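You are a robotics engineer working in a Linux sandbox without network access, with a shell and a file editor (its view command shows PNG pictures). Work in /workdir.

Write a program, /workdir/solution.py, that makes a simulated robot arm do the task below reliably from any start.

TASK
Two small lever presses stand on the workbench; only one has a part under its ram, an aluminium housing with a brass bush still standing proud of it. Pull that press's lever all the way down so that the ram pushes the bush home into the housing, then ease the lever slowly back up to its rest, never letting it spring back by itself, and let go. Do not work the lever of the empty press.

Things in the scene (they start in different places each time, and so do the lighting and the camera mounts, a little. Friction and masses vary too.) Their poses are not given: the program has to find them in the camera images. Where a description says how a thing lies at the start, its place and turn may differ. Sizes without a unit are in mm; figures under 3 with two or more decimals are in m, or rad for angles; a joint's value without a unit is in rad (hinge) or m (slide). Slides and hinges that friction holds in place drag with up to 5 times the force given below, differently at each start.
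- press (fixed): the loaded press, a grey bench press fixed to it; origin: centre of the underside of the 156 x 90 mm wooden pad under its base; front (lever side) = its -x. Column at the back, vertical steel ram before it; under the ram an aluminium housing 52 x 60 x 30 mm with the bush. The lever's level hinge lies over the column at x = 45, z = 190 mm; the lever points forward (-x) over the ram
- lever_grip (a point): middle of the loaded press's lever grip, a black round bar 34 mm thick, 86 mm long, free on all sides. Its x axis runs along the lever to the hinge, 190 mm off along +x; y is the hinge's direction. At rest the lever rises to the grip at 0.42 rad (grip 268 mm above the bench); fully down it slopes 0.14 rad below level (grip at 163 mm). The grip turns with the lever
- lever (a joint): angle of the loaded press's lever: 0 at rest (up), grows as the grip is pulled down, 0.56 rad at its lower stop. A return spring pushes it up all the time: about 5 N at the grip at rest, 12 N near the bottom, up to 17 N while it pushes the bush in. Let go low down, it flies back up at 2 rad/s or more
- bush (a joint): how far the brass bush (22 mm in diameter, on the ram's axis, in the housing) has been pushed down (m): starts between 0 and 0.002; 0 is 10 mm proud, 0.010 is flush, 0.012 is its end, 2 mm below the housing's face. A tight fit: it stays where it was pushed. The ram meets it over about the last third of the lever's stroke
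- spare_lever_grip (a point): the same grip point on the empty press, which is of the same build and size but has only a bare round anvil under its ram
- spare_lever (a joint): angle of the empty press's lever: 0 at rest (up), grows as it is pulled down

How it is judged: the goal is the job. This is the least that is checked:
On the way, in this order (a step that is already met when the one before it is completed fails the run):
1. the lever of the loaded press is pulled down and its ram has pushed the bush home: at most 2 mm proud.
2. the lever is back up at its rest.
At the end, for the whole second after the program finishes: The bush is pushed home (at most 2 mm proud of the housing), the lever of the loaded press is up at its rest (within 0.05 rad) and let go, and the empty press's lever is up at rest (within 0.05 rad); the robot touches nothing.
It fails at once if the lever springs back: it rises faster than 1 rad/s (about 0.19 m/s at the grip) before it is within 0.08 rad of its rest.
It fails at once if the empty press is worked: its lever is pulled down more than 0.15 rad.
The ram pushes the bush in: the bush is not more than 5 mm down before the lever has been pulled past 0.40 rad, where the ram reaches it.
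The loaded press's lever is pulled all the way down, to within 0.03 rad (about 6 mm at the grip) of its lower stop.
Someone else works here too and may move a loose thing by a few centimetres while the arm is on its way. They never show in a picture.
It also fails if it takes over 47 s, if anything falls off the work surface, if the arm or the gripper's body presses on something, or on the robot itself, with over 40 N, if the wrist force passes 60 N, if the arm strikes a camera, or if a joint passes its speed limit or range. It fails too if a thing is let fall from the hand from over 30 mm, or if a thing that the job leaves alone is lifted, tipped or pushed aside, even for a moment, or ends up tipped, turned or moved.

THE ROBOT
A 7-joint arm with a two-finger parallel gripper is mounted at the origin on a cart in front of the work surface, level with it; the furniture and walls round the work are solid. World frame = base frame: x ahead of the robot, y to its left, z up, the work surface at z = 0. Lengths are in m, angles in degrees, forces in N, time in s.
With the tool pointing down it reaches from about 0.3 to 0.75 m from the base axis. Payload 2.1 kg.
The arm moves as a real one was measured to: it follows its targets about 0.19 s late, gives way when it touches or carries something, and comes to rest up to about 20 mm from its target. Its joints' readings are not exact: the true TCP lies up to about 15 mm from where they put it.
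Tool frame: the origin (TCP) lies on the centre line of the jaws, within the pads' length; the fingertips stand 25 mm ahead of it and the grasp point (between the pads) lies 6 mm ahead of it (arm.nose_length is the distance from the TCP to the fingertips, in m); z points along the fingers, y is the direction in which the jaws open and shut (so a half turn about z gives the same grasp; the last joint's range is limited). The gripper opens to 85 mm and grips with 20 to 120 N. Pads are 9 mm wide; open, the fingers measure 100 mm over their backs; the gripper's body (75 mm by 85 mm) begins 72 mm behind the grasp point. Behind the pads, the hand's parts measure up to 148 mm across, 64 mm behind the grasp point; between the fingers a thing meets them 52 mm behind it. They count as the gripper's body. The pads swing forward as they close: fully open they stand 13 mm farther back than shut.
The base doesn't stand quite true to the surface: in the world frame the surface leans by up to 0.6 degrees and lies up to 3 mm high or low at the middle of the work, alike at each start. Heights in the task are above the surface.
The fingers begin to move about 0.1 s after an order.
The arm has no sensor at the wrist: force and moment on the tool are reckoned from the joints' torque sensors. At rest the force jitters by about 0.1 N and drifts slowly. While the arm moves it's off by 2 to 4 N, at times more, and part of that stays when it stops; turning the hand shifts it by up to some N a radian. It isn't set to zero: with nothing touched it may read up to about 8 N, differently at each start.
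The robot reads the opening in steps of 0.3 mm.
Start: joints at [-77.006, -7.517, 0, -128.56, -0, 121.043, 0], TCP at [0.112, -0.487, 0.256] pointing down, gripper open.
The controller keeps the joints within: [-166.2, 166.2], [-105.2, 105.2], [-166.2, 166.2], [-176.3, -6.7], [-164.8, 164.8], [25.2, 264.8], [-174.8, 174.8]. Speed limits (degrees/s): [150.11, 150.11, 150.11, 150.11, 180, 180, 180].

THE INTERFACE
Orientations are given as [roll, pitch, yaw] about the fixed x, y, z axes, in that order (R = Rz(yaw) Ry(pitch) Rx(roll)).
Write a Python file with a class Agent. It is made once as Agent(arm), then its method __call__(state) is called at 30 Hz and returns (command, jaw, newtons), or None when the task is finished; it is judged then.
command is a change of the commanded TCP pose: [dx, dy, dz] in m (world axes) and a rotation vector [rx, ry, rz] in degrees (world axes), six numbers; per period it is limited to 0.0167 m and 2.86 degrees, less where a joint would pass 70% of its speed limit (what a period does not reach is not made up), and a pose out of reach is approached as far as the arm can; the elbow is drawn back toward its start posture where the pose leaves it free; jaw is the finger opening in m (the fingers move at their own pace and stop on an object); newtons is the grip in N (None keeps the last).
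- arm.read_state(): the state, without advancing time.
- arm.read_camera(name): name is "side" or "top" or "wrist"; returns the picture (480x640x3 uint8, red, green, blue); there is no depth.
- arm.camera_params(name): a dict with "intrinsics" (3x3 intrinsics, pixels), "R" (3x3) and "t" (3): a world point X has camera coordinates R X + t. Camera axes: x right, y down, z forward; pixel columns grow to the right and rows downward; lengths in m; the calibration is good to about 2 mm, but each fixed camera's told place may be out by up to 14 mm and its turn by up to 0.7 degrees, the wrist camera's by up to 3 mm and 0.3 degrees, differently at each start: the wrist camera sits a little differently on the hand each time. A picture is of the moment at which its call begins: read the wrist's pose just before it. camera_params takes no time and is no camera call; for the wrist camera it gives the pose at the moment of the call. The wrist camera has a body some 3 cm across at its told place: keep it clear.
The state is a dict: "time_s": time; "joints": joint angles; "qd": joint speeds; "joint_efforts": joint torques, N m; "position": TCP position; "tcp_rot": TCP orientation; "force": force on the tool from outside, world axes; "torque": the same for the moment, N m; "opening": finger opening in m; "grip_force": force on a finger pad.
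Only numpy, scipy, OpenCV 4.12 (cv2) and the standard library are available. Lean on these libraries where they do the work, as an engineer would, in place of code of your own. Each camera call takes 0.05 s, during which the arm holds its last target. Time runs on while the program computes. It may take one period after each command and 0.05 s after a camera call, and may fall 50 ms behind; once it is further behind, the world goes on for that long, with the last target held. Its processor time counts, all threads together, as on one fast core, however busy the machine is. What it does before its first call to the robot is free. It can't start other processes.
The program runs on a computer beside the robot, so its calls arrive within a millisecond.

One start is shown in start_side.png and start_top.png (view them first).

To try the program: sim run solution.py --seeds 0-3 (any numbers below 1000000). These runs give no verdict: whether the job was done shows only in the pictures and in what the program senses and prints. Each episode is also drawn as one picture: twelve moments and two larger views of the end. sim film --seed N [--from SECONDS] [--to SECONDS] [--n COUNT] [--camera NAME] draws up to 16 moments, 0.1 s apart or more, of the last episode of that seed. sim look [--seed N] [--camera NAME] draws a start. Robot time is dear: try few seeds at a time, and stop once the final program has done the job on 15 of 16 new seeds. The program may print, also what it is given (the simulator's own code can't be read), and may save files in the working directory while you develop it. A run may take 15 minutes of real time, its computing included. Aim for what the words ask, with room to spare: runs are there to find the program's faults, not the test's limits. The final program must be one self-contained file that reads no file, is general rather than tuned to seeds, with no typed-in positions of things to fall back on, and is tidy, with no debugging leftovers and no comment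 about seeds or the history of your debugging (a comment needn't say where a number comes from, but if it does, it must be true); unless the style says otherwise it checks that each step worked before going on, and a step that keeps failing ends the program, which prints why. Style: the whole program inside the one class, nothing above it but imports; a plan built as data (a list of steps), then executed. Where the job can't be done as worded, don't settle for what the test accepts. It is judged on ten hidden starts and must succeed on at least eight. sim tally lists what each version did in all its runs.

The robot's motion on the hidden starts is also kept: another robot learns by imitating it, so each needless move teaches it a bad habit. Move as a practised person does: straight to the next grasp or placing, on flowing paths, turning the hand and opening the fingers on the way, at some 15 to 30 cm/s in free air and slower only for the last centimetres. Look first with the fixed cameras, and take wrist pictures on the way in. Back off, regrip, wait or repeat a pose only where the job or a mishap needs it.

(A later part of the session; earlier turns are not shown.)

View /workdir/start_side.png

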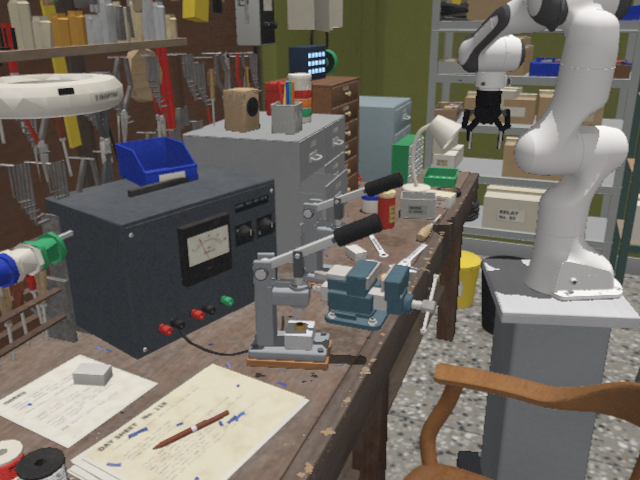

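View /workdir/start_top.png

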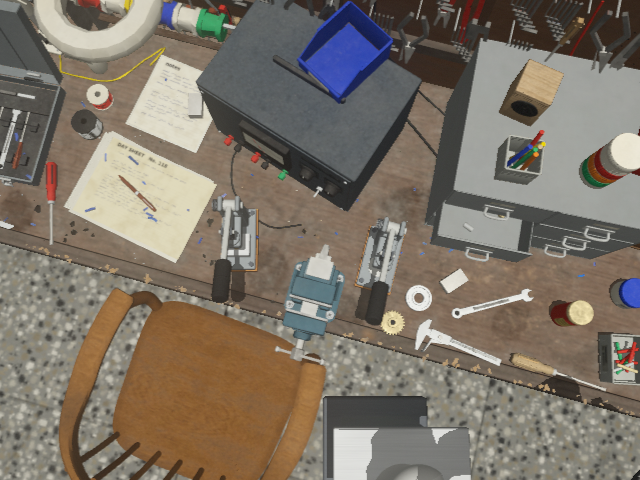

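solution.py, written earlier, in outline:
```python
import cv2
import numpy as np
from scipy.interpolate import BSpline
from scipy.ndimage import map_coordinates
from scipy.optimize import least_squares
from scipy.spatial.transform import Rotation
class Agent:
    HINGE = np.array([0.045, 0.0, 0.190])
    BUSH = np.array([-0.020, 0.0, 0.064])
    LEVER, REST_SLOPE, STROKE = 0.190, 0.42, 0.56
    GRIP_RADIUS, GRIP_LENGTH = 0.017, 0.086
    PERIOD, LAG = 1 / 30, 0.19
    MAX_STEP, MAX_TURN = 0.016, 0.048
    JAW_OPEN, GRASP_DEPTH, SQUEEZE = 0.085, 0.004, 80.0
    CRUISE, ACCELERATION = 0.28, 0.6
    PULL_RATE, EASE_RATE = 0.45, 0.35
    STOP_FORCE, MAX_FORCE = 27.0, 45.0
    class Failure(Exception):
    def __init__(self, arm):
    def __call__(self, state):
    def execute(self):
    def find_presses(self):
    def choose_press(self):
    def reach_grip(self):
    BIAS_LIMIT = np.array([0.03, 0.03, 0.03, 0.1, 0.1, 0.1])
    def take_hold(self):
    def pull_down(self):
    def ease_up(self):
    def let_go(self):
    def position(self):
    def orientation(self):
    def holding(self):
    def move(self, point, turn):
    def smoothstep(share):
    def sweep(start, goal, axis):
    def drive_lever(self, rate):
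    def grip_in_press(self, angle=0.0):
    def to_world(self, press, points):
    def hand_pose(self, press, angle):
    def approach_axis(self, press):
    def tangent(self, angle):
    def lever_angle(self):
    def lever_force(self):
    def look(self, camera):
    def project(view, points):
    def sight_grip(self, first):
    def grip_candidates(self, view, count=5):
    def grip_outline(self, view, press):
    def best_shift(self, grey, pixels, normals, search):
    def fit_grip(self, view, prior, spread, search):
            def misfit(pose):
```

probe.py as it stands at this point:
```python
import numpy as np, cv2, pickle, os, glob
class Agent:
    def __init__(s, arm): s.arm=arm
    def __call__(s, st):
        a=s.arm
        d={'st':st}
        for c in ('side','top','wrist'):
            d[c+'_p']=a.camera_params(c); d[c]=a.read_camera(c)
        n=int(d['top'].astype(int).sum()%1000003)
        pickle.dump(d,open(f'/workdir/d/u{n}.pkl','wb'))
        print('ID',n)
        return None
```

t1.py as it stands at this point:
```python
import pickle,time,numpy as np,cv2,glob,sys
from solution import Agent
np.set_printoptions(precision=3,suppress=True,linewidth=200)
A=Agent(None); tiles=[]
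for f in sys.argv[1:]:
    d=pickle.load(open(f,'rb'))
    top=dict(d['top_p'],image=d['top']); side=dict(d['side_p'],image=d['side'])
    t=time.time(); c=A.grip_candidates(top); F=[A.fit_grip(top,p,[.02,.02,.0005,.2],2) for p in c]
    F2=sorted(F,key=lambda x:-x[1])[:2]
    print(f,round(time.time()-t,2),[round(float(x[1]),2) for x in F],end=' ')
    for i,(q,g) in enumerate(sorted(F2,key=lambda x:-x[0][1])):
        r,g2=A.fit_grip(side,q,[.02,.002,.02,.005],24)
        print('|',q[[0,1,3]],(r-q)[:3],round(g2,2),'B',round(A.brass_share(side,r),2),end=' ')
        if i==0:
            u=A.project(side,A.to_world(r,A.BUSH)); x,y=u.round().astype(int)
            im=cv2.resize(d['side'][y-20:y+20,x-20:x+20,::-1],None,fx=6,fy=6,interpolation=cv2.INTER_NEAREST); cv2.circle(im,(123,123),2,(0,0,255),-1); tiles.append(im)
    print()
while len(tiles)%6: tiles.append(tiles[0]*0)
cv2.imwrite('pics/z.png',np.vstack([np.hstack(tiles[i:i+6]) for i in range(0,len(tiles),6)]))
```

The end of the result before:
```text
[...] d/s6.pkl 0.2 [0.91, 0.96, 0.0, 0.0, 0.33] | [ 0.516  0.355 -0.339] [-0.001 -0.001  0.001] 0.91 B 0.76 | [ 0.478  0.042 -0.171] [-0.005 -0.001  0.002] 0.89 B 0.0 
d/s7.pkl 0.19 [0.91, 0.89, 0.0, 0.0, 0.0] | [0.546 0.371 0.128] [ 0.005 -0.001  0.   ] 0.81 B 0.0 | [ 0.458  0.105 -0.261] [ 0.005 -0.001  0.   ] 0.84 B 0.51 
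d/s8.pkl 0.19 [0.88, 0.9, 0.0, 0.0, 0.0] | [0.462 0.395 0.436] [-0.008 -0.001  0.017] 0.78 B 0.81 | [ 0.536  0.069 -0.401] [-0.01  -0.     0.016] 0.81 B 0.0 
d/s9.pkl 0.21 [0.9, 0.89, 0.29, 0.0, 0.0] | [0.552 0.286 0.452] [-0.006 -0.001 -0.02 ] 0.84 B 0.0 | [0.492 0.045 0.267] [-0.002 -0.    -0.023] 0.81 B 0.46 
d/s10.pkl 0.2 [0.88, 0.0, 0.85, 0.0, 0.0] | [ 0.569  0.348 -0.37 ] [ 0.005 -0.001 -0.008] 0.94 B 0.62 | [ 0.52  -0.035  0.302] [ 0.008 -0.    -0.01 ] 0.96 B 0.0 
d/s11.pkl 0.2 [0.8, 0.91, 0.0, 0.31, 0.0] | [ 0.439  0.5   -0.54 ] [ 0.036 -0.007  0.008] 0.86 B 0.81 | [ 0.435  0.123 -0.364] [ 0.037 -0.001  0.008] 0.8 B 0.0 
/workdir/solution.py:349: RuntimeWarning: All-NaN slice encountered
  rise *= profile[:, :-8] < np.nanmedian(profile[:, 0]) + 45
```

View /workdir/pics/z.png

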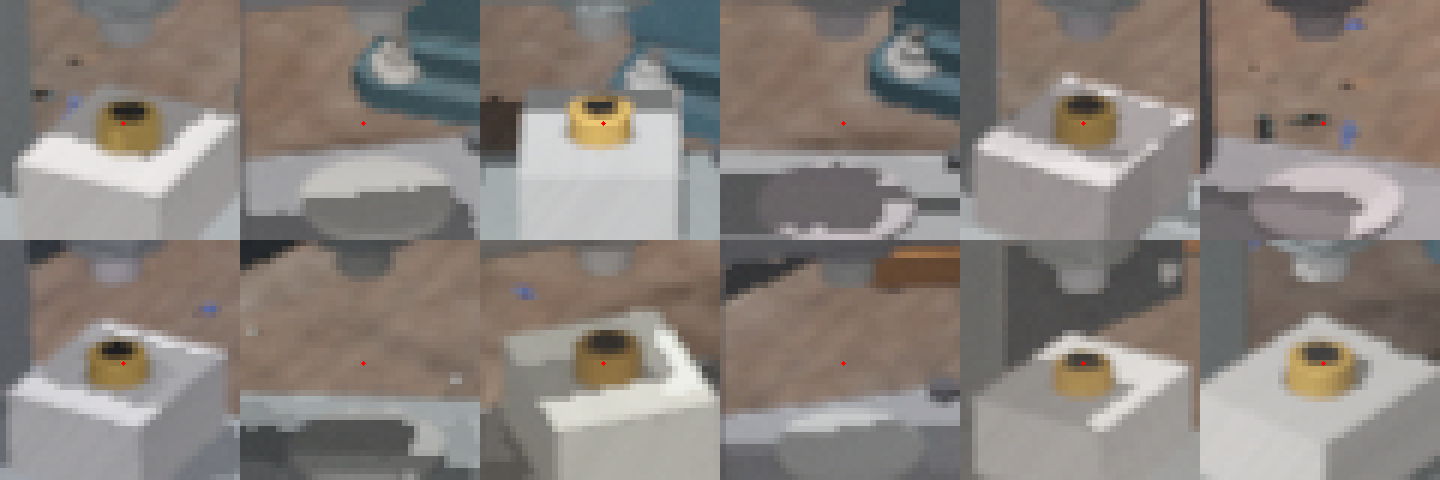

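```bash
cd /workdir; sed -i 's/0.005\], 24)/0.005], 30)/' solution.py
cat > dbg_tail.py <<'E'


import pickle as _pk
_Base = Agent
class Agent(_Base):
    def __init__(s, arm):
        super().__init__(arm); s.log=[]; s.views=[]; s.fits=[]
    def look(s, c):
        v=super().look(c); s.views.append((c,s.state['time_s'],v)); return v
    def fit_grip(s,view,prior,spread,search):
        r=super().fit_grip(view,prior,spread,search); s.fits.append((len(s.views)-1,prior.copy(),r[0].copy(),r[1])); return r
    def __call__(s, st):
        out=super().__call__(st)
        held=hasattr(s,'drive')
        s.log.append(dict(st,step=s.step,target=s.target[0].copy(),trot=s.target[1].as_rotvec(),ref=s.ref[0].copy() if hasattr(s,'ref') else s.target[0],
            rrot=(s.ref[1] if hasattr(s,'ref') else s.target[1]).as_rotvec(),
            ang=s.lever_angle() if held else 0,F=s.lever_force() if held else 0,drive=s.drive if held else 0,press=getattr(s,'press',np.zeros(4)).copy()))
        if held and out is not None and s.step.startswith('ease') and not hasattr(s,'_b') and getattr(s,'SNAP',0):
            s._b=1; s.look('side'); s.look('wrist')
        if out is None:
            s.look('side'); s.look('wrist')
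            n=int(s.views[0][2]['image'].astype(int).sum()%1000003); print('ID',n)
            _pk.dump(dict(log=s.log,views=s.views,fits=s.fits),open(f'/workdir/d/u{n}.pkl','wb'))
        return out
E
cat > go.sh <<'E'
cd /workdir; cat solution.py dbg_tail.py > dbg.py; [ -n "$SNAP" ] && echo "Agent.SNAP=1" >> dbg.py
sim run dbg.py --seeds $1 > o.txt; grep -v -e '^ *ID' -e 'printed:' o.txt | sed 's/(forces smoothed.*limit)//'
python3 -c "
import re,os
for blk in re.split(r'(?m)^(?=seed \d+)',open('o.txt').read()):
    m=re.search(r'seed (\d+):.*?ID (\d+)',blk,re.S)
    if m: os.rename(f'd/u{m[2]}.pkl',f'd/r{m[1]}.pkl')"
E
cat > show.py <<'E'
import pickle,sys,numpy as np,cv2
from scipy.spatial.transform import Rotation as R
from solution import Agent
np.set_printoptions(precision=1,suppress=True,linewidth=220,sign=' ',floatmode='fixed')
d=pickle.load(open(f'd/r{sys.argv[1]}.pkl','rb')); A=Agent(None)
for l in d['log'][::int(sys.argv[2])]:
    o=R.from_euler('xyz',l['tcp_rot'],degrees=True)
    print(f"{l['time_s']:5.2f} {l['step'][:5]}",l['position']*1e3,'ref-p',(l['ref']-l['position'])*1e3,'t-p',(l['target']-l['position'])*1e3,'rr',np.degrees((R.from_rotvec(l['rrot'])*o.inv()).as_rotvec()),'f',l['force'],f"a {l['ang']:.3f} d {l['drive']:.3f} F {l['F']:.1f} op {l['opening']*1e3:.1f} g {l['grip_force']:.0f}")
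ims=[]
for i,(c,t,v) in enumerate(d['views']):
    im=v['image'][...,::-1].copy()
    for k,p,q,m in d['fits']:
        if k==i and c=='wrist':
            print(c,t,p*1e3,q*1e3,m)
            for pp,col in((p,(0,0,255)),(q,(0,255,0))):
                for u in A.grip_outline(v,pp)[1]: cv2.circle(im,tuple(int(round(x)) for x in u),1,col,-1)
    if i>1: ims.append(im)
while len(ims)%3: ims.append(ims[0]*0)
cv2.imwrite('pics/z.png',np.vstack([np.hstack(ims[i:i+3]) for i in range(0,len(ims),3)]))
E
SNAP=1 bash go.sh 0-0; python3 show.py 0 4
```

View /workdir/pics/z.png

```text
seed 0: ran (15.64 s, 0.07 s of it while the program computed)
  peaks : {'wrist_N': 53.37, 'joint_speed': 0.2}
    /workdir/dbg.py:349: RuntimeWarning: All-NaN slice encountered
      rise *= profile[:, :-8] < np.nanmedian(profile[:, 0]) + 45
    bottom 0.5199733434956154 45.28527065867235 0.9846372431030779
    top -0.005279096443109033 -0.1026327200144071
seed 0 drawn, picture: /workdir/pics/film_25_0.png
1 run
 0.00 reach [ 111.9 -484.9  251.6] ref-p [ 0.6  0.1  0.4] t-p [ 0.6  0.1  0.4] rr [ 0.0  0.0  0.0] f [ 2.3  2.9 -4.7] a 0.000 d 0.000 F 0.0 op 85.3 g 0
 0.31 reach [ 112.0 -484.9  251.6] ref-p [ 17.2   2.3  11.1] t-p [ 17.2   2.3  11.1] rr [ 0.0  0.0  0.0] f [ 1.4  2.2 -4.8] a 0.000 d 0.000 F 0.0 op 85.1 g 0
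 0.44 reach [ 117.1 -484.5  252.5] ref-p [ 33.6   5.7  23.1] t-p [ 33.6   5.7  23.1] rr [ 0.1 -0.0 -0.1] f [-0.3  2.5 -6.6] a 0.000 d 0.000 F 0.0 op 85.1 g 0
 0.57 reach [ 132.4 -482.8  258.9] ref-p [ 48.6  11.0  33.7] t-p [ 48.6  11.0  33.7] rr [ 0.2 -0.1  0.0] f [-0.1  4.0 -8.3] a 0.000 d 0.000 F 0.0 op 85.1 g 0
 0.71 reach [ 158.0 -478.8  272.2] ref-p [ 55.0  16.6  36.8] t-p [ 55.0  16.6  36.8] rr [ 0.4 -0.3  0.3] f [-0.5  2.8 -6.0] a 0.000 d 0.000 F 0.0 op 85.1 g 0
 0.84 reach [ 190.6 -471.1  289.8] ref-p [ 54.5  20.9  34.1] t-p [ 54.5  20.9  34.1] rr [ 0.6 -0.4  0.6] f [ 0.6  1.7 -6.5] a 0.000 d 0.000 F 0.0 op 85.1 g 0
 0.97 reach [ 224.5 -459.9  307.3] ref-p [ 52.3  24.1  30.2] t-p [ 52.3  24.1  30.2] rr [ 0.9 -0.3  1.0] f [ 0.6  3.2 -4.9] a 0.000 d 0.000 F 0.0 op 85.1 g 0
 1.11 reach [ 256.5 -446.1  322.8] ref-p [ 51.4  27.0  26.8] t-p [ 51.4  27.0  26.8] rr [ 1.0 -0.3  1.4] f [ 0.5  3.1 -7.2] a 0.000 d 0.000 F 0.0 op 85.1 g 0
 1.24 reach [ 286.8 -429.7  337.1] ref-p [ 51.4  29.7  23.4] t-p [ 51.4  29.7  23.4] rr [ 1.2 -0.2  1.8] f [-0.8  3.1 -5.2] a 0.000 d 0.000 F 0.0 op 85.1 g 0
 1.38 reach [ 316.0 -410.9  350.2] ref-p [ 51.2  32.2  20.0] t-p [ 51.2  32.2  20.0] rr [ 1.5 -0.1  2.1] f [-0.6  2.4 -7.0] a 0.000 d 0.000 F 0.0 op 85.1 g 0
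 1.51 reach [ 345.0 -390.5  361.2] ref-p [ 50.1  35.3  17.5] t-p [ 50.1  35.3  17.5] rr [ 1.6 -0.0  2.4] f [-0.0  2.4 -5.4] a 0.000 d 0.000 F 0.0 op 85.1 g 0
 1.64 reach [ 373.2 -368.5  370.1] ref-p [ 48.1  38.8  15.9] t-p [ 48.1  38.8  15.9] rr [ 1.7  0.0  2.7] f [ 0.8  2.5 -5.1] a 0.000 d 0.000 F 0.0 op 85.1 g 0
 1.77 reach [ 400.5 -344.7  377.6] ref-p [ 45.5  42.2  14.8] t-p [ 45.5  42.2  14.8] rr [ 1.7  0.1  2.9] f [-1.0  2.4 -5.0] a 0.000 d 0.000 F 0.0 op 85.1 g 0
 1.91 reach [ 426.2 -318.7  384.2] ref-p [ 42.5  45.4  13.7] t-p [ 42.5  45.4  13.7] rr [ 1.6  0.3  3.2] f [-1.3  2.4 -6.1] a 0.000 d 0.000 F 0.0 op 85.1 g 0
 2.04 reach [ 450.3 -290.8  390.1] ref-p [ 39.1  48.2  12.5] t-p [ 39.1  48.2  12.5] rr [ 1.5  0.4  3.3] f [-1.4  2.7 -6.0] a 0.000 d 0.000 F 0.0 op 85.1 g 0
 2.17 reach [ 472.5 -261.0  395.2] ref-p [ 35.6  50.5  11.3] t-p [ 35.6  50.5  11.3] rr [ 1.4  0.5  3.5] f [-2.4  2.4 -5.5] a 0.000 d 0.000 F 0.0 op 85.1 g 0
 2.31 reach [ 492.6 -229.6  399.5] ref-p [ 32.0  52.5  10.1] t-p [ 32.0  52.5  10.1] rr [ 1.2  0.6  3.6] f [-0.8  1.7 -4.6] a 0.000 d 0.000 F 0.0 op 85.1 g 0
 2.44 reach [ 510.5 -196.8  403.2] ref-p [ 28.3  54.1   9.2] t-p [ 28.3  54.1   9.2] rr [ 1.1  0.7  3.6] f [-2.3  2.3 -5.8] a 0.000 d 0.000 F 0.0 op 85.1 g 0
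 2.58 reach [ 526.2 -162.8  406.2] ref-p [ 24.5  55.5   8.4] t-p [ 24.5  55.5   8.4] rr [ 0.9  0.8  3.7] f [-3.3  1.0 -4.3] a 0.000 d 0.000 F 0.0 op 85.1 g 0
 2.71 reach [ 539.5 -127.7  408.6] ref-p [ 20.7  56.4   7.7] t-p [ 20.7  56.4   7.7] rr [ 0.7  0.8  3.7] f [-2.9  1.8 -5.6] a 0.000 d 0.000 F 0.0 op 85.1 g 0
 2.84 reach [550.4 -91.8 410.7] ref-p [ 16.9  57.2   7.2] t-p [ 16.9  57.2   7.2] rr [ 0.4  0.9  3.6] f [-4.2  0.9 -5.6] a 0.000 d 0.000 F 0.0 op 85.1 g 0
 2.98 reach [558.8 -55.2 412.4] ref-p [ 13.1  57.6   6.7] t-p [ 13.1  57.6   6.7] rr [ 0.2  0.9  3.6] f [-3.9  2.4 -5.4] a 0.000 d 0.000 F 0.0 op 85.1 g 0
 3.11 reach [564.7 -18.3 413.9] ref-p [  9.4  58.0   6.3] t-p [  9.4  58.0   6.3] rr [ 0.0  0.8  3.5] f [-3.7  1.6 -5.4] a 0.000 d 0.000 F 0.0 op 85.1 g 0
 3.24 reach [ 568.2   18.6  415.1] ref-p [  5.6  58.5   5.8] t-p [  5.6  58.5   5.8] rr [-0.0  0.8  3.3] f [-4.8  0.9 -4.3] a 0.000 d 0.000 F 0.0 op 85.1 g 0
 3.38 reach [ 569.3   55.5  416.1] ref-p [  1.9  58.8   5.2] t-p [  1.9  58.8   5.2] rr [-0.1  0.7  3.1] f [-4.5  1.4 -4.3] a 0.000 d 0.000 F 0.0 op 85.1 g 0
 3.51 reach [ 568.1   92.5  416.7] ref-p [-1.9 58.9  4.5] t-p [-1.9 58.9  4.5] rr [-0.1  0.6  2.8] f [-4.6  1.1 -5.1] a 0.000 d 0.000 F 0.0 op 85.1 g 0
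 3.64 reach [ 564.5  129.2  417.0] ref-p [-5.6 58.7  3.7] t-p [-5.6 58.7  3.7] rr [-0.1  0.6  2.6] f [-5.5  0.7 -5.5] a 0.000 d 0.000 F 0.0 op 85.1 g 0
 3.77 reach [ 558.6  165.7  416.8] ref-p [-9.3 58.3  2.6] t-p [-9.3 58.3  2.6] rr [-0.2  0.5  2.2] f [-5.5 -0.7 -4.2] a 0.000 d 0.000 F 0.0 op 85.1 g 0
 3.96 reach [ 547.0  214.4  415.5] ref-p [-17.4  49.4   0.1] t-p [-15.9  49.7   1.4] rr [-0.2  0.4  3.4] f [-6.4  1.6 -3.9] a 0.000 d 0.000 F 0.0 op 85.1 g 0
 4.09 reach [ 537.0  242.4  413.9] ref-p [-22.9  52.6  -2.5] t-p [-20.3  53.4  -0.2] rr [-0.1  0.3  3.1] f [-5.9  0.3 -4.5] a 0.000 d 0.000 F 0.0 op 85.1 g 0
 4.28 reach [ 516.4  284.9  410.6] ref-p [-22.2  52.5  -8.8] t-p [-17.2  49.9  -4.3] rr [ 0.1 -0.1  1.6] f [-6.6  0.7 -4.3] a 0.000 d 0.000 F 0.0 op 85.1 g 0
 4.41 reach [ 500.7  312.4  407.7] ref-p [-20.3  51.4 -16.5] t-p [-17.0  54.9 -13.2] rr [ 0.3 -0.4  0.8] f [-6.6 -0.5 -4.6] a 0.000 d 0.000 F 0.0 op 85.1 g 0
 4.59 reach [ 480.0  352.4  398.5] ref-p [-11.8  38.6 -30.8] t-p [ -6.9  43.7 -28.4] rr [ 0.5 -0.8 -0.2] f [-7.9  0.1 -4.0] a 0.000 d 0.000 F 0.0 op 85.1 g 0
 4.78 reach [ 469.1  386.3  379.7] ref-p [ -1.7  15.0 -42.5] t-p [  4.0  20.9 -42.2] rr [ 0.2 -0.5 -0.4] f [-7.3 -0.7 -2.7] a 0.000 d 0.000 F 0.0 op 85.1 g 0
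 4.91 reach [ 465.6  401.1  358.4] ref-p [  4.6   1.6 -40.8] t-p [ 10.4   7.1 -42.5] rr [ 0.1 -0.6 -0.4] f [-7.5  0.2 -2.9] a 0.000 d 0.000 F 0.0 op 85.1 g 0
 5.04 reach [ 468.9  406.2  332.4] ref-p [  4.2  -3.7 -31.6] t-p [ 10.1   0.8 -34.7] rr [ 0.0 -0.5 -0.2] f [-6.4  0.3 -2.8] a 0.000 d 0.000 F 0.0 op 85.1 g 0
 5.17 reach [ 473.7  405.1  308.3] ref-p [  1.9  -3.2 -21.0] t-p [  7.4   0.4 -24.5] rr [ 0.1 -0.6  0.4] f [-8.1  0.3 -3.2] a 0.000 d 0.000 F 0.0 op 85.1 g 0
 5.31 reach [ 477.6  402.6  290.1] ref-p [ -0.2  -1.3 -12.8] t-p [  4.6   2.0 -15.6] rr [ 0.2 -0.5  1.0] f [-5.5  0.4 -5.2] a 0.000 d 0.000 F 0.0 op 85.1 g 0
 5.44 reach [ 479.5  400.9  278.1] ref-p [-1.1  0.1 -5.6] t-p [ 2.8  3.5 -7.4] rr [ 0.4 -0.3  1.3] f [-6.8 -1.1 -3.3] a 0.000 d 0.000 F 0.0 op 85.1 g 0
 5.58 take  [ 480.0  400.3  271.1] ref-p [-1.6  0.7  1.4] t-p [ 2.3  4.1 -0.3] rr [ 0.5 -0.0  1.2] f [-6.7  0.6 -4.1] a 0.000 d 0.000 F 0.0 op 85.1 g 0
 5.71 take  [ 480.4  400.2  268.5] ref-p [-2.0  0.7  4.0] t-p [ 1.9  4.1  2.2] rr [ 0.6  0.2  1.0] f [-6.3 -0.6 -4.3] a 0.000 d 0.000 F 0.0 op 66.5 g 0
 5.84 take  [ 481.1  400.1  267.7] ref-p [-2.7  0.8  4.9] t-p [ 1.2  4.2  3.1] rr [ 0.8  0.4  0.9] f [-6.6  1.0 -3.9] a 0.000 d 0.000 F 0.0 op 46.5 g 0
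 5.97 pull  [ 481.4  399.9  267.3] ref-p [-0.3  0.1 -1.1] t-p [ 0.4  4.6  2.6] rr [ 0.8 -0.1  0.8] f [-9.0 -2.5 -0.4] a -0.001 d 0.005 F 2.7 op 31.5 g 83
 6.11 pull  [ 481.5  399.8  267.6] ref-p [-2.7  0.9 -6.7] t-p [-1.9  5.4 -3.0] rr [ 0.3 -1.7  0.8] f [-8.5 -0.0 -3.5] a -0.003 d 0.035 F -0.3 op 31.5 g 82
 6.24 pull  [ 481.3  400.0  267.2] ref-p [ -6.0   1.8 -16.0] t-p [ -5.3   6.3 -12.3] rr [-0.2 -3.0  0.7] f [-8.0 -2.3 -1.5] a 0.000 d 0.090 F 2.1 op 31.5 g 83
 6.38 pull  [ 479.6  400.8  263.2] ref-p [ -7.9   2.1 -22.8] t-p [ -7.1   6.6 -19.1] rr [-0.3 -2.8  0.5] f [-5.7 -2.0  0.9] a 0.023 d 0.150 F 5.0 op 31.5 g 82
 6.51 pull  [ 476.7  402.2  255.2] ref-p [ -7.9   1.6 -25.9] t-p [ -7.2   6.2 -22.2] rr [-0.5 -3.4  0.5] f [-7.8 -2.5  2.0] a 0.068 d 0.210 F 5.5 op 31.5 g 82
 6.64 pull  [ 473.9  403.5  246.2] ref-p [ -7.4   1.0 -28.1] t-p [ -6.6   5.5 -24.4] rr [-0.8 -4.1  0.5] f [-8.4 -2.0  3.3] a 0.118 d 0.270 F 6.6 op 31.5 g 83
 6.78 pull  [ 471.6  404.8  237.0] ref-p [ -6.7   0.2 -30.3] t-p [ -6.0   4.8 -26.6] rr [-0.8 -4.3  0.5] f [-8.9 -2.2  3.8] a 0.168 d 0.330 F 7.1 op 31.5 g 83
 6.91 pull  [ 469.7  406.0  227.6] ref-p [ -5.9  -0.6 -32.3] t-p [ -5.1   3.9 -28.6] rr [-0.8 -4.1  0.5] f [-8.8 -1.8  4.7] a 0.218 d 0.390 F 8.1 op 31.5 g 83
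 7.04 pull  [ 468.3  407.0  217.7] ref-p [ -4.8  -1.5 -33.9] t-p [ -4.1   3.0 -30.3] rr [-0.8 -4.0  0.5] f [-9.0 -1.7  5.2] a 0.271 d 0.450 F 8.7 op 31.5 g 83
 7.17 pull  [ 467.5  407.8  207.7] ref-p [ -3.6  -2.4 -35.4] t-p [ -2.9   2.1 -31.7] rr [-0.8 -3.8  0.5] f [-8.7 -0.5  4.2] a 0.324 d 0.510 F 7.8 op 31.5 g 83
 7.31 pull  [ 467.1  408.4  198.5] ref-p [ -2.4  -3.3 -37.7] t-p [ -1.6   1.3 -34.0] rr [-0.7 -3.4  0.4] f [-10.0  -2.1   7.2] a 0.372 d 0.570 F 10.9 op 31.5 g 84
 7.44 pull  [ 467.2  408.7  192.1] ref-p [ -1.2  -4.0 -42.6] t-p [ -0.5   0.5 -39.0] rr [-0.4 -2.2  0.4] f [-9.0 -0.9  6.5] a 0.406 d 0.630 F 10.3 op 31.5 g 84
 7.58 pull  [ 467.4  408.9  185.7] ref-p [  0.3  -4.7 -47.6] t-p [  1.1  -0.2 -44.0] rr [-0.4 -1.3  0.3] f [-8.1  2.4  6.4] a 0.439 d 0.691 F 10.2 op 31.5 g 84
 7.71 pull  [ 468.0  409.0  177.9] ref-p [  2.0  -5.5 -51.1] t-p [  2.8  -1.0 -47.4] rr [-0.5 -1.0  0.2] f [-9.0  3.0  6.8] a 0.481 d 0.751 F 10.7 op 31.5 g 84
 7.84 pull  [ 468.9  409.2  171.1] ref-p [  1.8  -6.0 -51.5] t-p [  2.6  -1.4 -47.9] rr [ 0.3  1.6  0.2] f [-18.3  -5.8  23.8] a 0.517 d 0.789 F 28.3 op 31.5 g 86
 7.97 pull  [ 468.9  409.0  171.3] ref-p [  3.2  -6.3 -58.4] t-p [  4.0  -1.7 -54.7] rr [ 0.5  2.2  0.2] f [-15.7  -1.4  19.4] a 0.516 d 0.825 F 23.8 op 31.5 g 86
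 8.11 pull  [ 468.9  409.0  171.2] ref-p [  3.6  -6.4 -63.8] t-p [  4.3  -1.8 -60.2] rr [ 0.8  3.1  0.3] f [-17.3  -1.1  23.7] a 0.516 d 0.854 F 28.3 op 31.5 g 86
 8.24 pull  [ 468.9  409.1  171.1] ref-p [  3.1  -6.3 -66.4] t-p [  3.8  -1.7 -62.8] rr [ 1.2  4.4  0.3] f [-20.3  -2.7  27.0] a 0.517 d 0.868 F 31.8 op 31.5 g 87
 8.38 pull  [ 468.9  409.1  171.0] ref-p [  3.3  -6.3 -68.9] t-p [  4.1  -1.8 -65.2] rr [ 1.2  4.4  0.2] f [-21.3  -3.1  28.8] a 0.517 d 0.881 F 33.6 op 31.5 g 87
 8.51 pull  [ 468.9  409.1  170.9] ref-p [  3.6  -6.4 -71.3] t-p [  4.4  -1.9 -67.6] rr [ 1.1  4.5  0.2] f [-21.8  -2.9  30.4] a 0.518 d 0.895 F 35.2 op 31.5 g 87
 8.64 pull  [ 468.9  409.1  170.9] ref-p [  3.9  -6.5 -73.8] t-p [  4.7  -2.0 -70.1] rr [ 1.2  4.5  0.1] f [-22.9  -3.4  31.7] a 0.518 d 0.908 F 36.7 op 31.5 g 87
 8.78 pull  [ 468.9  409.1  170.8] ref-p [  4.2  -6.6 -76.2] t-p [  5.0  -2.1 -72.5] rr [ 1.2  4.6  0.1] f [-23.0  -3.6  32.7] a 0.518 d 0.921 F 37.7 op 31.5 g 87
 8.91 pull  [ 468.9  409.1  170.7] ref-p [  4.5  -6.7 -78.7] t-p [  5.3  -2.2 -75.0] rr [ 1.2  4.7  0.0] f [-24.0  -3.8  34.3] a 0.519 d 0.935 F 39.3 op 31.5 g 87
 9.04 pull  [ 468.9  409.1  170.7] ref-p [  4.9  -6.8 -81.1] t-p [  5.6  -2.3 -77.4] rr [ 1.2  4.7  0.0] f [-25.3  -4.6  35.6] a 0.519 d 0.948 F 40.7 op 31.5 g 88
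 9.18 pull  [ 468.9  409.1  170.6] ref-p [  5.2  -6.9 -83.6] t-p [  5.9  -2.4 -79.9] rr [ 1.2  4.8  0.0] f [-25.6  -4.8  36.8] a 0.519 d 0.961 F 42.0 op 31.5 g 88
 9.31 pull  [ 468.9  409.1  170.5] ref-p [  5.5  -7.0 -86.0] t-p [  6.3  -2.5 -82.3] rr [ 1.1  4.8  0.0] f [-26.6  -5.5  38.9] a 0.520 d 0.975 F 44.2 op 31.5 g 88
 9.44 ease  [ 468.9  409.1  170.5] ref-p [  4.7  -6.8 -87.7] t-p [  5.5  -2.3 -84.1] rr [ 1.4  5.6  0.0] f [-27.3  -5.3  40.0] a 0.520 d 0.984 F 45.3 op 31.5 g 88
 9.68 ease  [ 468.7  409.1  170.4] ref-p [  0.9  -5.6 -81.6] t-p [  1.7  -1.1 -77.9] rr [ 2.0  7.9  0.2] f [-22.7  -6.6  39.8] a 0.520 d 0.950 F 44.7 op 31.5 g 88
 9.81 ease  [ 468.6  409.0  170.5] ref-p [ -1.3  -4.8 -73.8] t-p [ -0.5  -0.2 -70.1] rr [ 1.8  8.0  0.2] f [-17.9  -3.5  36.1] a 0.520 d 0.908 F 40.6 op 31.5 g 87
 9.94 ease  [ 468.4  408.9  170.6] ref-p [ -1.8  -4.4 -65.0] t-p [ -1.0   0.1 -61.4] rr [ 1.3  6.5  0.2] f [-16.2  -1.9  31.2] a 0.520 d 0.862 F 35.6 op 31.5 g 87
10.07 ease  [ 468.4  408.9  170.7] ref-p [ -2.1  -4.3 -56.3] t-p [ -1.3   0.2 -52.7] rr [ 0.9  5.5  0.2] f [-14.8   0.2  25.5] a 0.519 d 0.815 F 29.9 op 31.5 g 86
10.21 ease  [ 468.3  408.9  170.9] ref-p [ -2.3  -4.2 -47.6] t-p [ -1.6   0.3 -44.0] rr [ 0.7  5.0  0.1] f [-12.8  -0.3  21.9] a 0.518 d 0.768 F 26.1 op 31.5 g 85
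10.34 ease  [ 468.3  409.0  171.1] ref-p [ -2.6  -4.2 -39.0] t-p [ -1.9   0.3 -35.3] rr [ 0.5  4.6  0.1] f [-11.2  -0.4  18.2] a 0.517 d 0.722 F 22.2 op 31.5 g 85
10.47 ease  [ 468.3  409.0  171.3] ref-p [ -2.9  -4.1 -30.3] t-p [ -2.1   0.4 -26.7] rr [ 0.4  4.3  0.1] f [-9.3  1.2 13.4] a 0.516 d 0.675 F 17.3 op 31.5 g 84
10.61 ease  [ 468.2  409.0  171.6] ref-p [ -3.2  -4.1 -21.7] t-p [ -2.4   0.5 -18.0] rr [ 0.3  4.0  0.1] f [-7.6  1.6  8.7] a 0.515 d 0.628 F 12.5 op 31.5 g 84
10.74 ease  [ 468.2  409.0  171.9] ref-p [ -3.4  -4.0 -13.2] t-p [-2.6  0.6 -9.5] rr [ 0.2  3.7  0.1] f [-5.5  2.9  3.7] a 0.513 d 0.582 F 7.4 op 31.5 g 83
10.88 ease  [ 468.1  409.0  173.1] ref-p [-3.6 -3.9 -5.5] t-p [-2.9  0.6 -1.8] rr [ 0.3  3.6  0.1] f [-8.3  2.8  2.5] a 0.507 d 0.535 F 6.4 op 31.5 g 83
11.01 ease  [ 467.8  409.1  177.0] ref-p [-3.5 -3.9 -0.5] t-p [-2.8  0.7  3.1] rr [ 0.5  4.1  0.2] f [-7.0  2.2 -0.8] a 0.486 d 0.488 F 3.0 op 31.5 g 83
11.14 ease  [ 467.2  409.2  183.6] ref-p [-3.1 -3.9  1.8] t-p [-2.4  0.6  5.4] rr [ 1.0  5.2  0.3] f [-6.9  2.0 -0.4] a 0.450 d 0.441 F 3.4 op 31.5 g 83
11.28 ease  [ 466.9  409.0  191.2] ref-p [-2.6 -3.8  3.1] t-p [-1.8  0.7  6.8] rr [ 1.3  6.0  0.3] f [-7.4  2.1 -2.9] a 0.410 d 0.395 F 0.9 op 31.5 g 83
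11.41 ease  [ 466.9  408.7  198.8] ref-p [-2.0 -3.7  4.5] t-p [-1.2  0.8  8.1] rr [ 1.4  6.2  0.4] f [-5.6  3.1 -3.2] a 0.371 d 0.348 F 0.6 op 31.5 g 83
11.54 ease  [ 467.1  408.3  206.4] ref-p [-1.2 -3.6  5.7] t-p [-0.5  1.0  9.4] rr [ 1.4  6.2  0.5] f [-4.8  3.5 -2.4] a 0.331 d 0.301 F 1.5 op 31.5 g 83
11.68 ease  [ 467.7  407.7  214.0] ref-p [-0.4 -3.4  6.9] t-p [  0.4   1.1  10.5] rr [ 1.5  6.2  0.5] f [-5.7  2.1 -3.5] a 0.290 d 0.255 F 0.3 op 31.5 g 83
11.81 ease  [ 468.6  406.9  222.1] ref-p [ 0.4 -3.2  7.5] t-p [  1.2   1.3  11.2] rr [ 1.5  6.4  0.6] f [-4.9  4.1 -4.4] a 0.247 d 0.208 F -0.4 op 31.5 g 83
11.94 ease  [ 470.1  405.9  231.2] ref-p [ 1.1 -2.9  7.1] t-p [  1.9   1.7  10.7] rr [ 1.6  6.9  0.6] f [-3.1  5.6 -5.2] a 0.199 d 0.161 F -0.9 op 31.5 g 82
12.07 ease  [ 472.0  404.8  240.1] ref-p [ 1.8 -2.5  6.7] t-p [  2.6   2.0  10.4] rr [ 1.6  7.3  0.7] f [-2.2  6.8 -4.9] a 0.151 d 0.115 F -0.4 op 31.5 g 82
12.21 ease  [ 473.9  403.6  247.4] ref-p [ 2.7 -2.3  7.5] t-p [  3.5   2.3  11.2] rr [ 1.6  6.8  0.7] f [-3.1  6.3 -5.1] a 0.111 d 0.069 F -0.7 op 31.5 g 82
12.34 ease  [ 476.0  402.4  254.3] ref-p [ 2.8 -1.8  6.5] t-p [  3.6   2.8  10.1] rr [ 1.2  5.4  0.8] f [-4.6  6.0 -4.0] a 0.073 d 0.036 F 0.0 op 31.5 g 82
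12.47 ease  [ 478.1  401.4  260.4] ref-p [ 2.3 -1.2  4.1] t-p [ 3.1  3.3  7.8] rr [ 1.2  4.8  0.8] f [-3.1  4.6 -4.3] a 0.039 d 0.014 F 0.4 op 31.5 g 82
12.61 ease  [ 479.7  400.6  264.7] ref-p [ 1.8 -0.7  2.3] t-p [ 2.5  3.8  6.0] rr [ 1.2  4.4  0.8] f [-4.1  4.5 -5.3] a 0.015 d 0.000 F -0.7 op 31.5 g 82
12.74 ease  [ 480.8  400.0  267.5] ref-p [ 0.9 -0.2  0.0] t-p [ 1.6  4.3  3.7] rr [ 0.9  3.3  0.8] f [-5.0  4.8 -4.4] a -0.001 d -0.002 F -0.3 op 31.5 g 82
12.88 ease  [ 481.2  399.8  268.2] ref-p [ 0.5 -0.0 -0.7] t-p [ 1.3  4.5  2.9] rr [ 0.8  2.7  0.8] f [-5.6  2.8 -3.8] a -0.005 d -0.002 F 0.2 op 31.5 g 82
13.01 let g [ 481.2  399.8  268.3] ref-p [ 0.5 -0.0 -0.8] t-p [ 1.3  4.5  2.9] rr [ 0.9  2.5  0.8] f [-5.1  2.0 -4.5] a -0.005 d -0.002 F -0.1 op 31.5 g 82
13.14 let g [ 481.1  399.8  268.0] ref-p [ 0.6 -0.0 -0.5] t-p [ 1.3  4.5  3.2] rr [ 0.9  2.5  0.8] f [-6.0  0.2 -5.0] a -0.004 d -0.002 F -0.7 op 35.1 g 0
13.28 let g [ 481.8  398.7  267.4] ref-p [-0.1  1.1  0.1] t-p [ 0.6  5.7  3.8] rr [ 0.9  2.4  0.8] f [-7.5 -1.0 -5.4] a -0.003 d -0.002 F -1.5 op 54.9 g 0
13.41 let g [ 482.6  397.6  267.3] ref-p [-0.9  2.1  0.2] t-p [-1.0  7.0  8.5] rr [ 0.9  2.4  0.9] f [-9.1  0.8 -4.4] a -0.005 d -0.002 F -1.4 op 74.9 g 0
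13.54 let g [ 482.5  397.5  267.8] ref-p [-0.8  2.2 -0.3] t-p [-4.0  8.0 25.2] rr [ 0.9  2.3  0.9] f [-8.2  1.6 -5.6] a -0.007 d -0.002 F -2.2 op 85.1 g 0
13.68 let g [ 481.4  398.8  273.8] ref-p [ 0.3  0.9 -6.3] t-p [-7.1  8.0 42.8] rr [ 1.0  2.1  0.7] f [-6.9 -0.0 -6.4] a -0.033 d -0.002 F -2.3 op 85.1 g 0
13.81 let g [ 479.4  401.2  290.1] ref-p [  2.3  -1.4 -22.7] t-p [-9.3  7.0 49.7] rr [ 1.0  1.9  0.3] f [-7.6  0.1 -5.8] a -0.099 d -0.002 F -2.0 op 85.1 g 0
13.94 let g [ 475.9  402.9  314.8] ref-p [  5.8  -3.1 -47.3] t-p [-8.7  6.2 41.3] rr [ 0.8  1.9 -0.2] f [-8.8  1.3 -6.0] a -0.189 d -0.002 F -2.9 op 85.1 g 0
14.07 let g [ 472.0  403.6  339.3] ref-p [  9.7  -3.8 -71.9] t-p [-5.4  5.7 20.3] rr [ 0.5  2.1 -0.4] f [-6.7 -0.2 -5.3] a -0.264 d -0.002 F -0.9 op 85.1 g 0
14.21 let g [ 469.5  403.8  354.4] ref-p [ 12.2  -4.1 -86.9] t-p [-3.0  5.5  5.2] rr [ 0.3  2.2 -0.5] f [-7.4  0.5 -5.1] a -0.305 d -0.002 F -1.2 op 85.1 g 0
wrist 3.8417 [ 472.6  410.4  267.4 -348.1] [ 467.6  395.9  266.6 -297.4] 0.6125
wrist 4.1917 [ 467.6  395.9  266.6 -297.4] [ 472.2  398.9  265.7 -301.1] 0.975
wrist 4.4417 [ 472.2  398.9  265.7 -301.1] [ 475.4  400.1  266.9 -304.8] 0.975
wrist 4.6917 [ 475.4  400.1  266.9 -304.8] [ 478.0  401.1  268.6 -303.5] 0.95
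```

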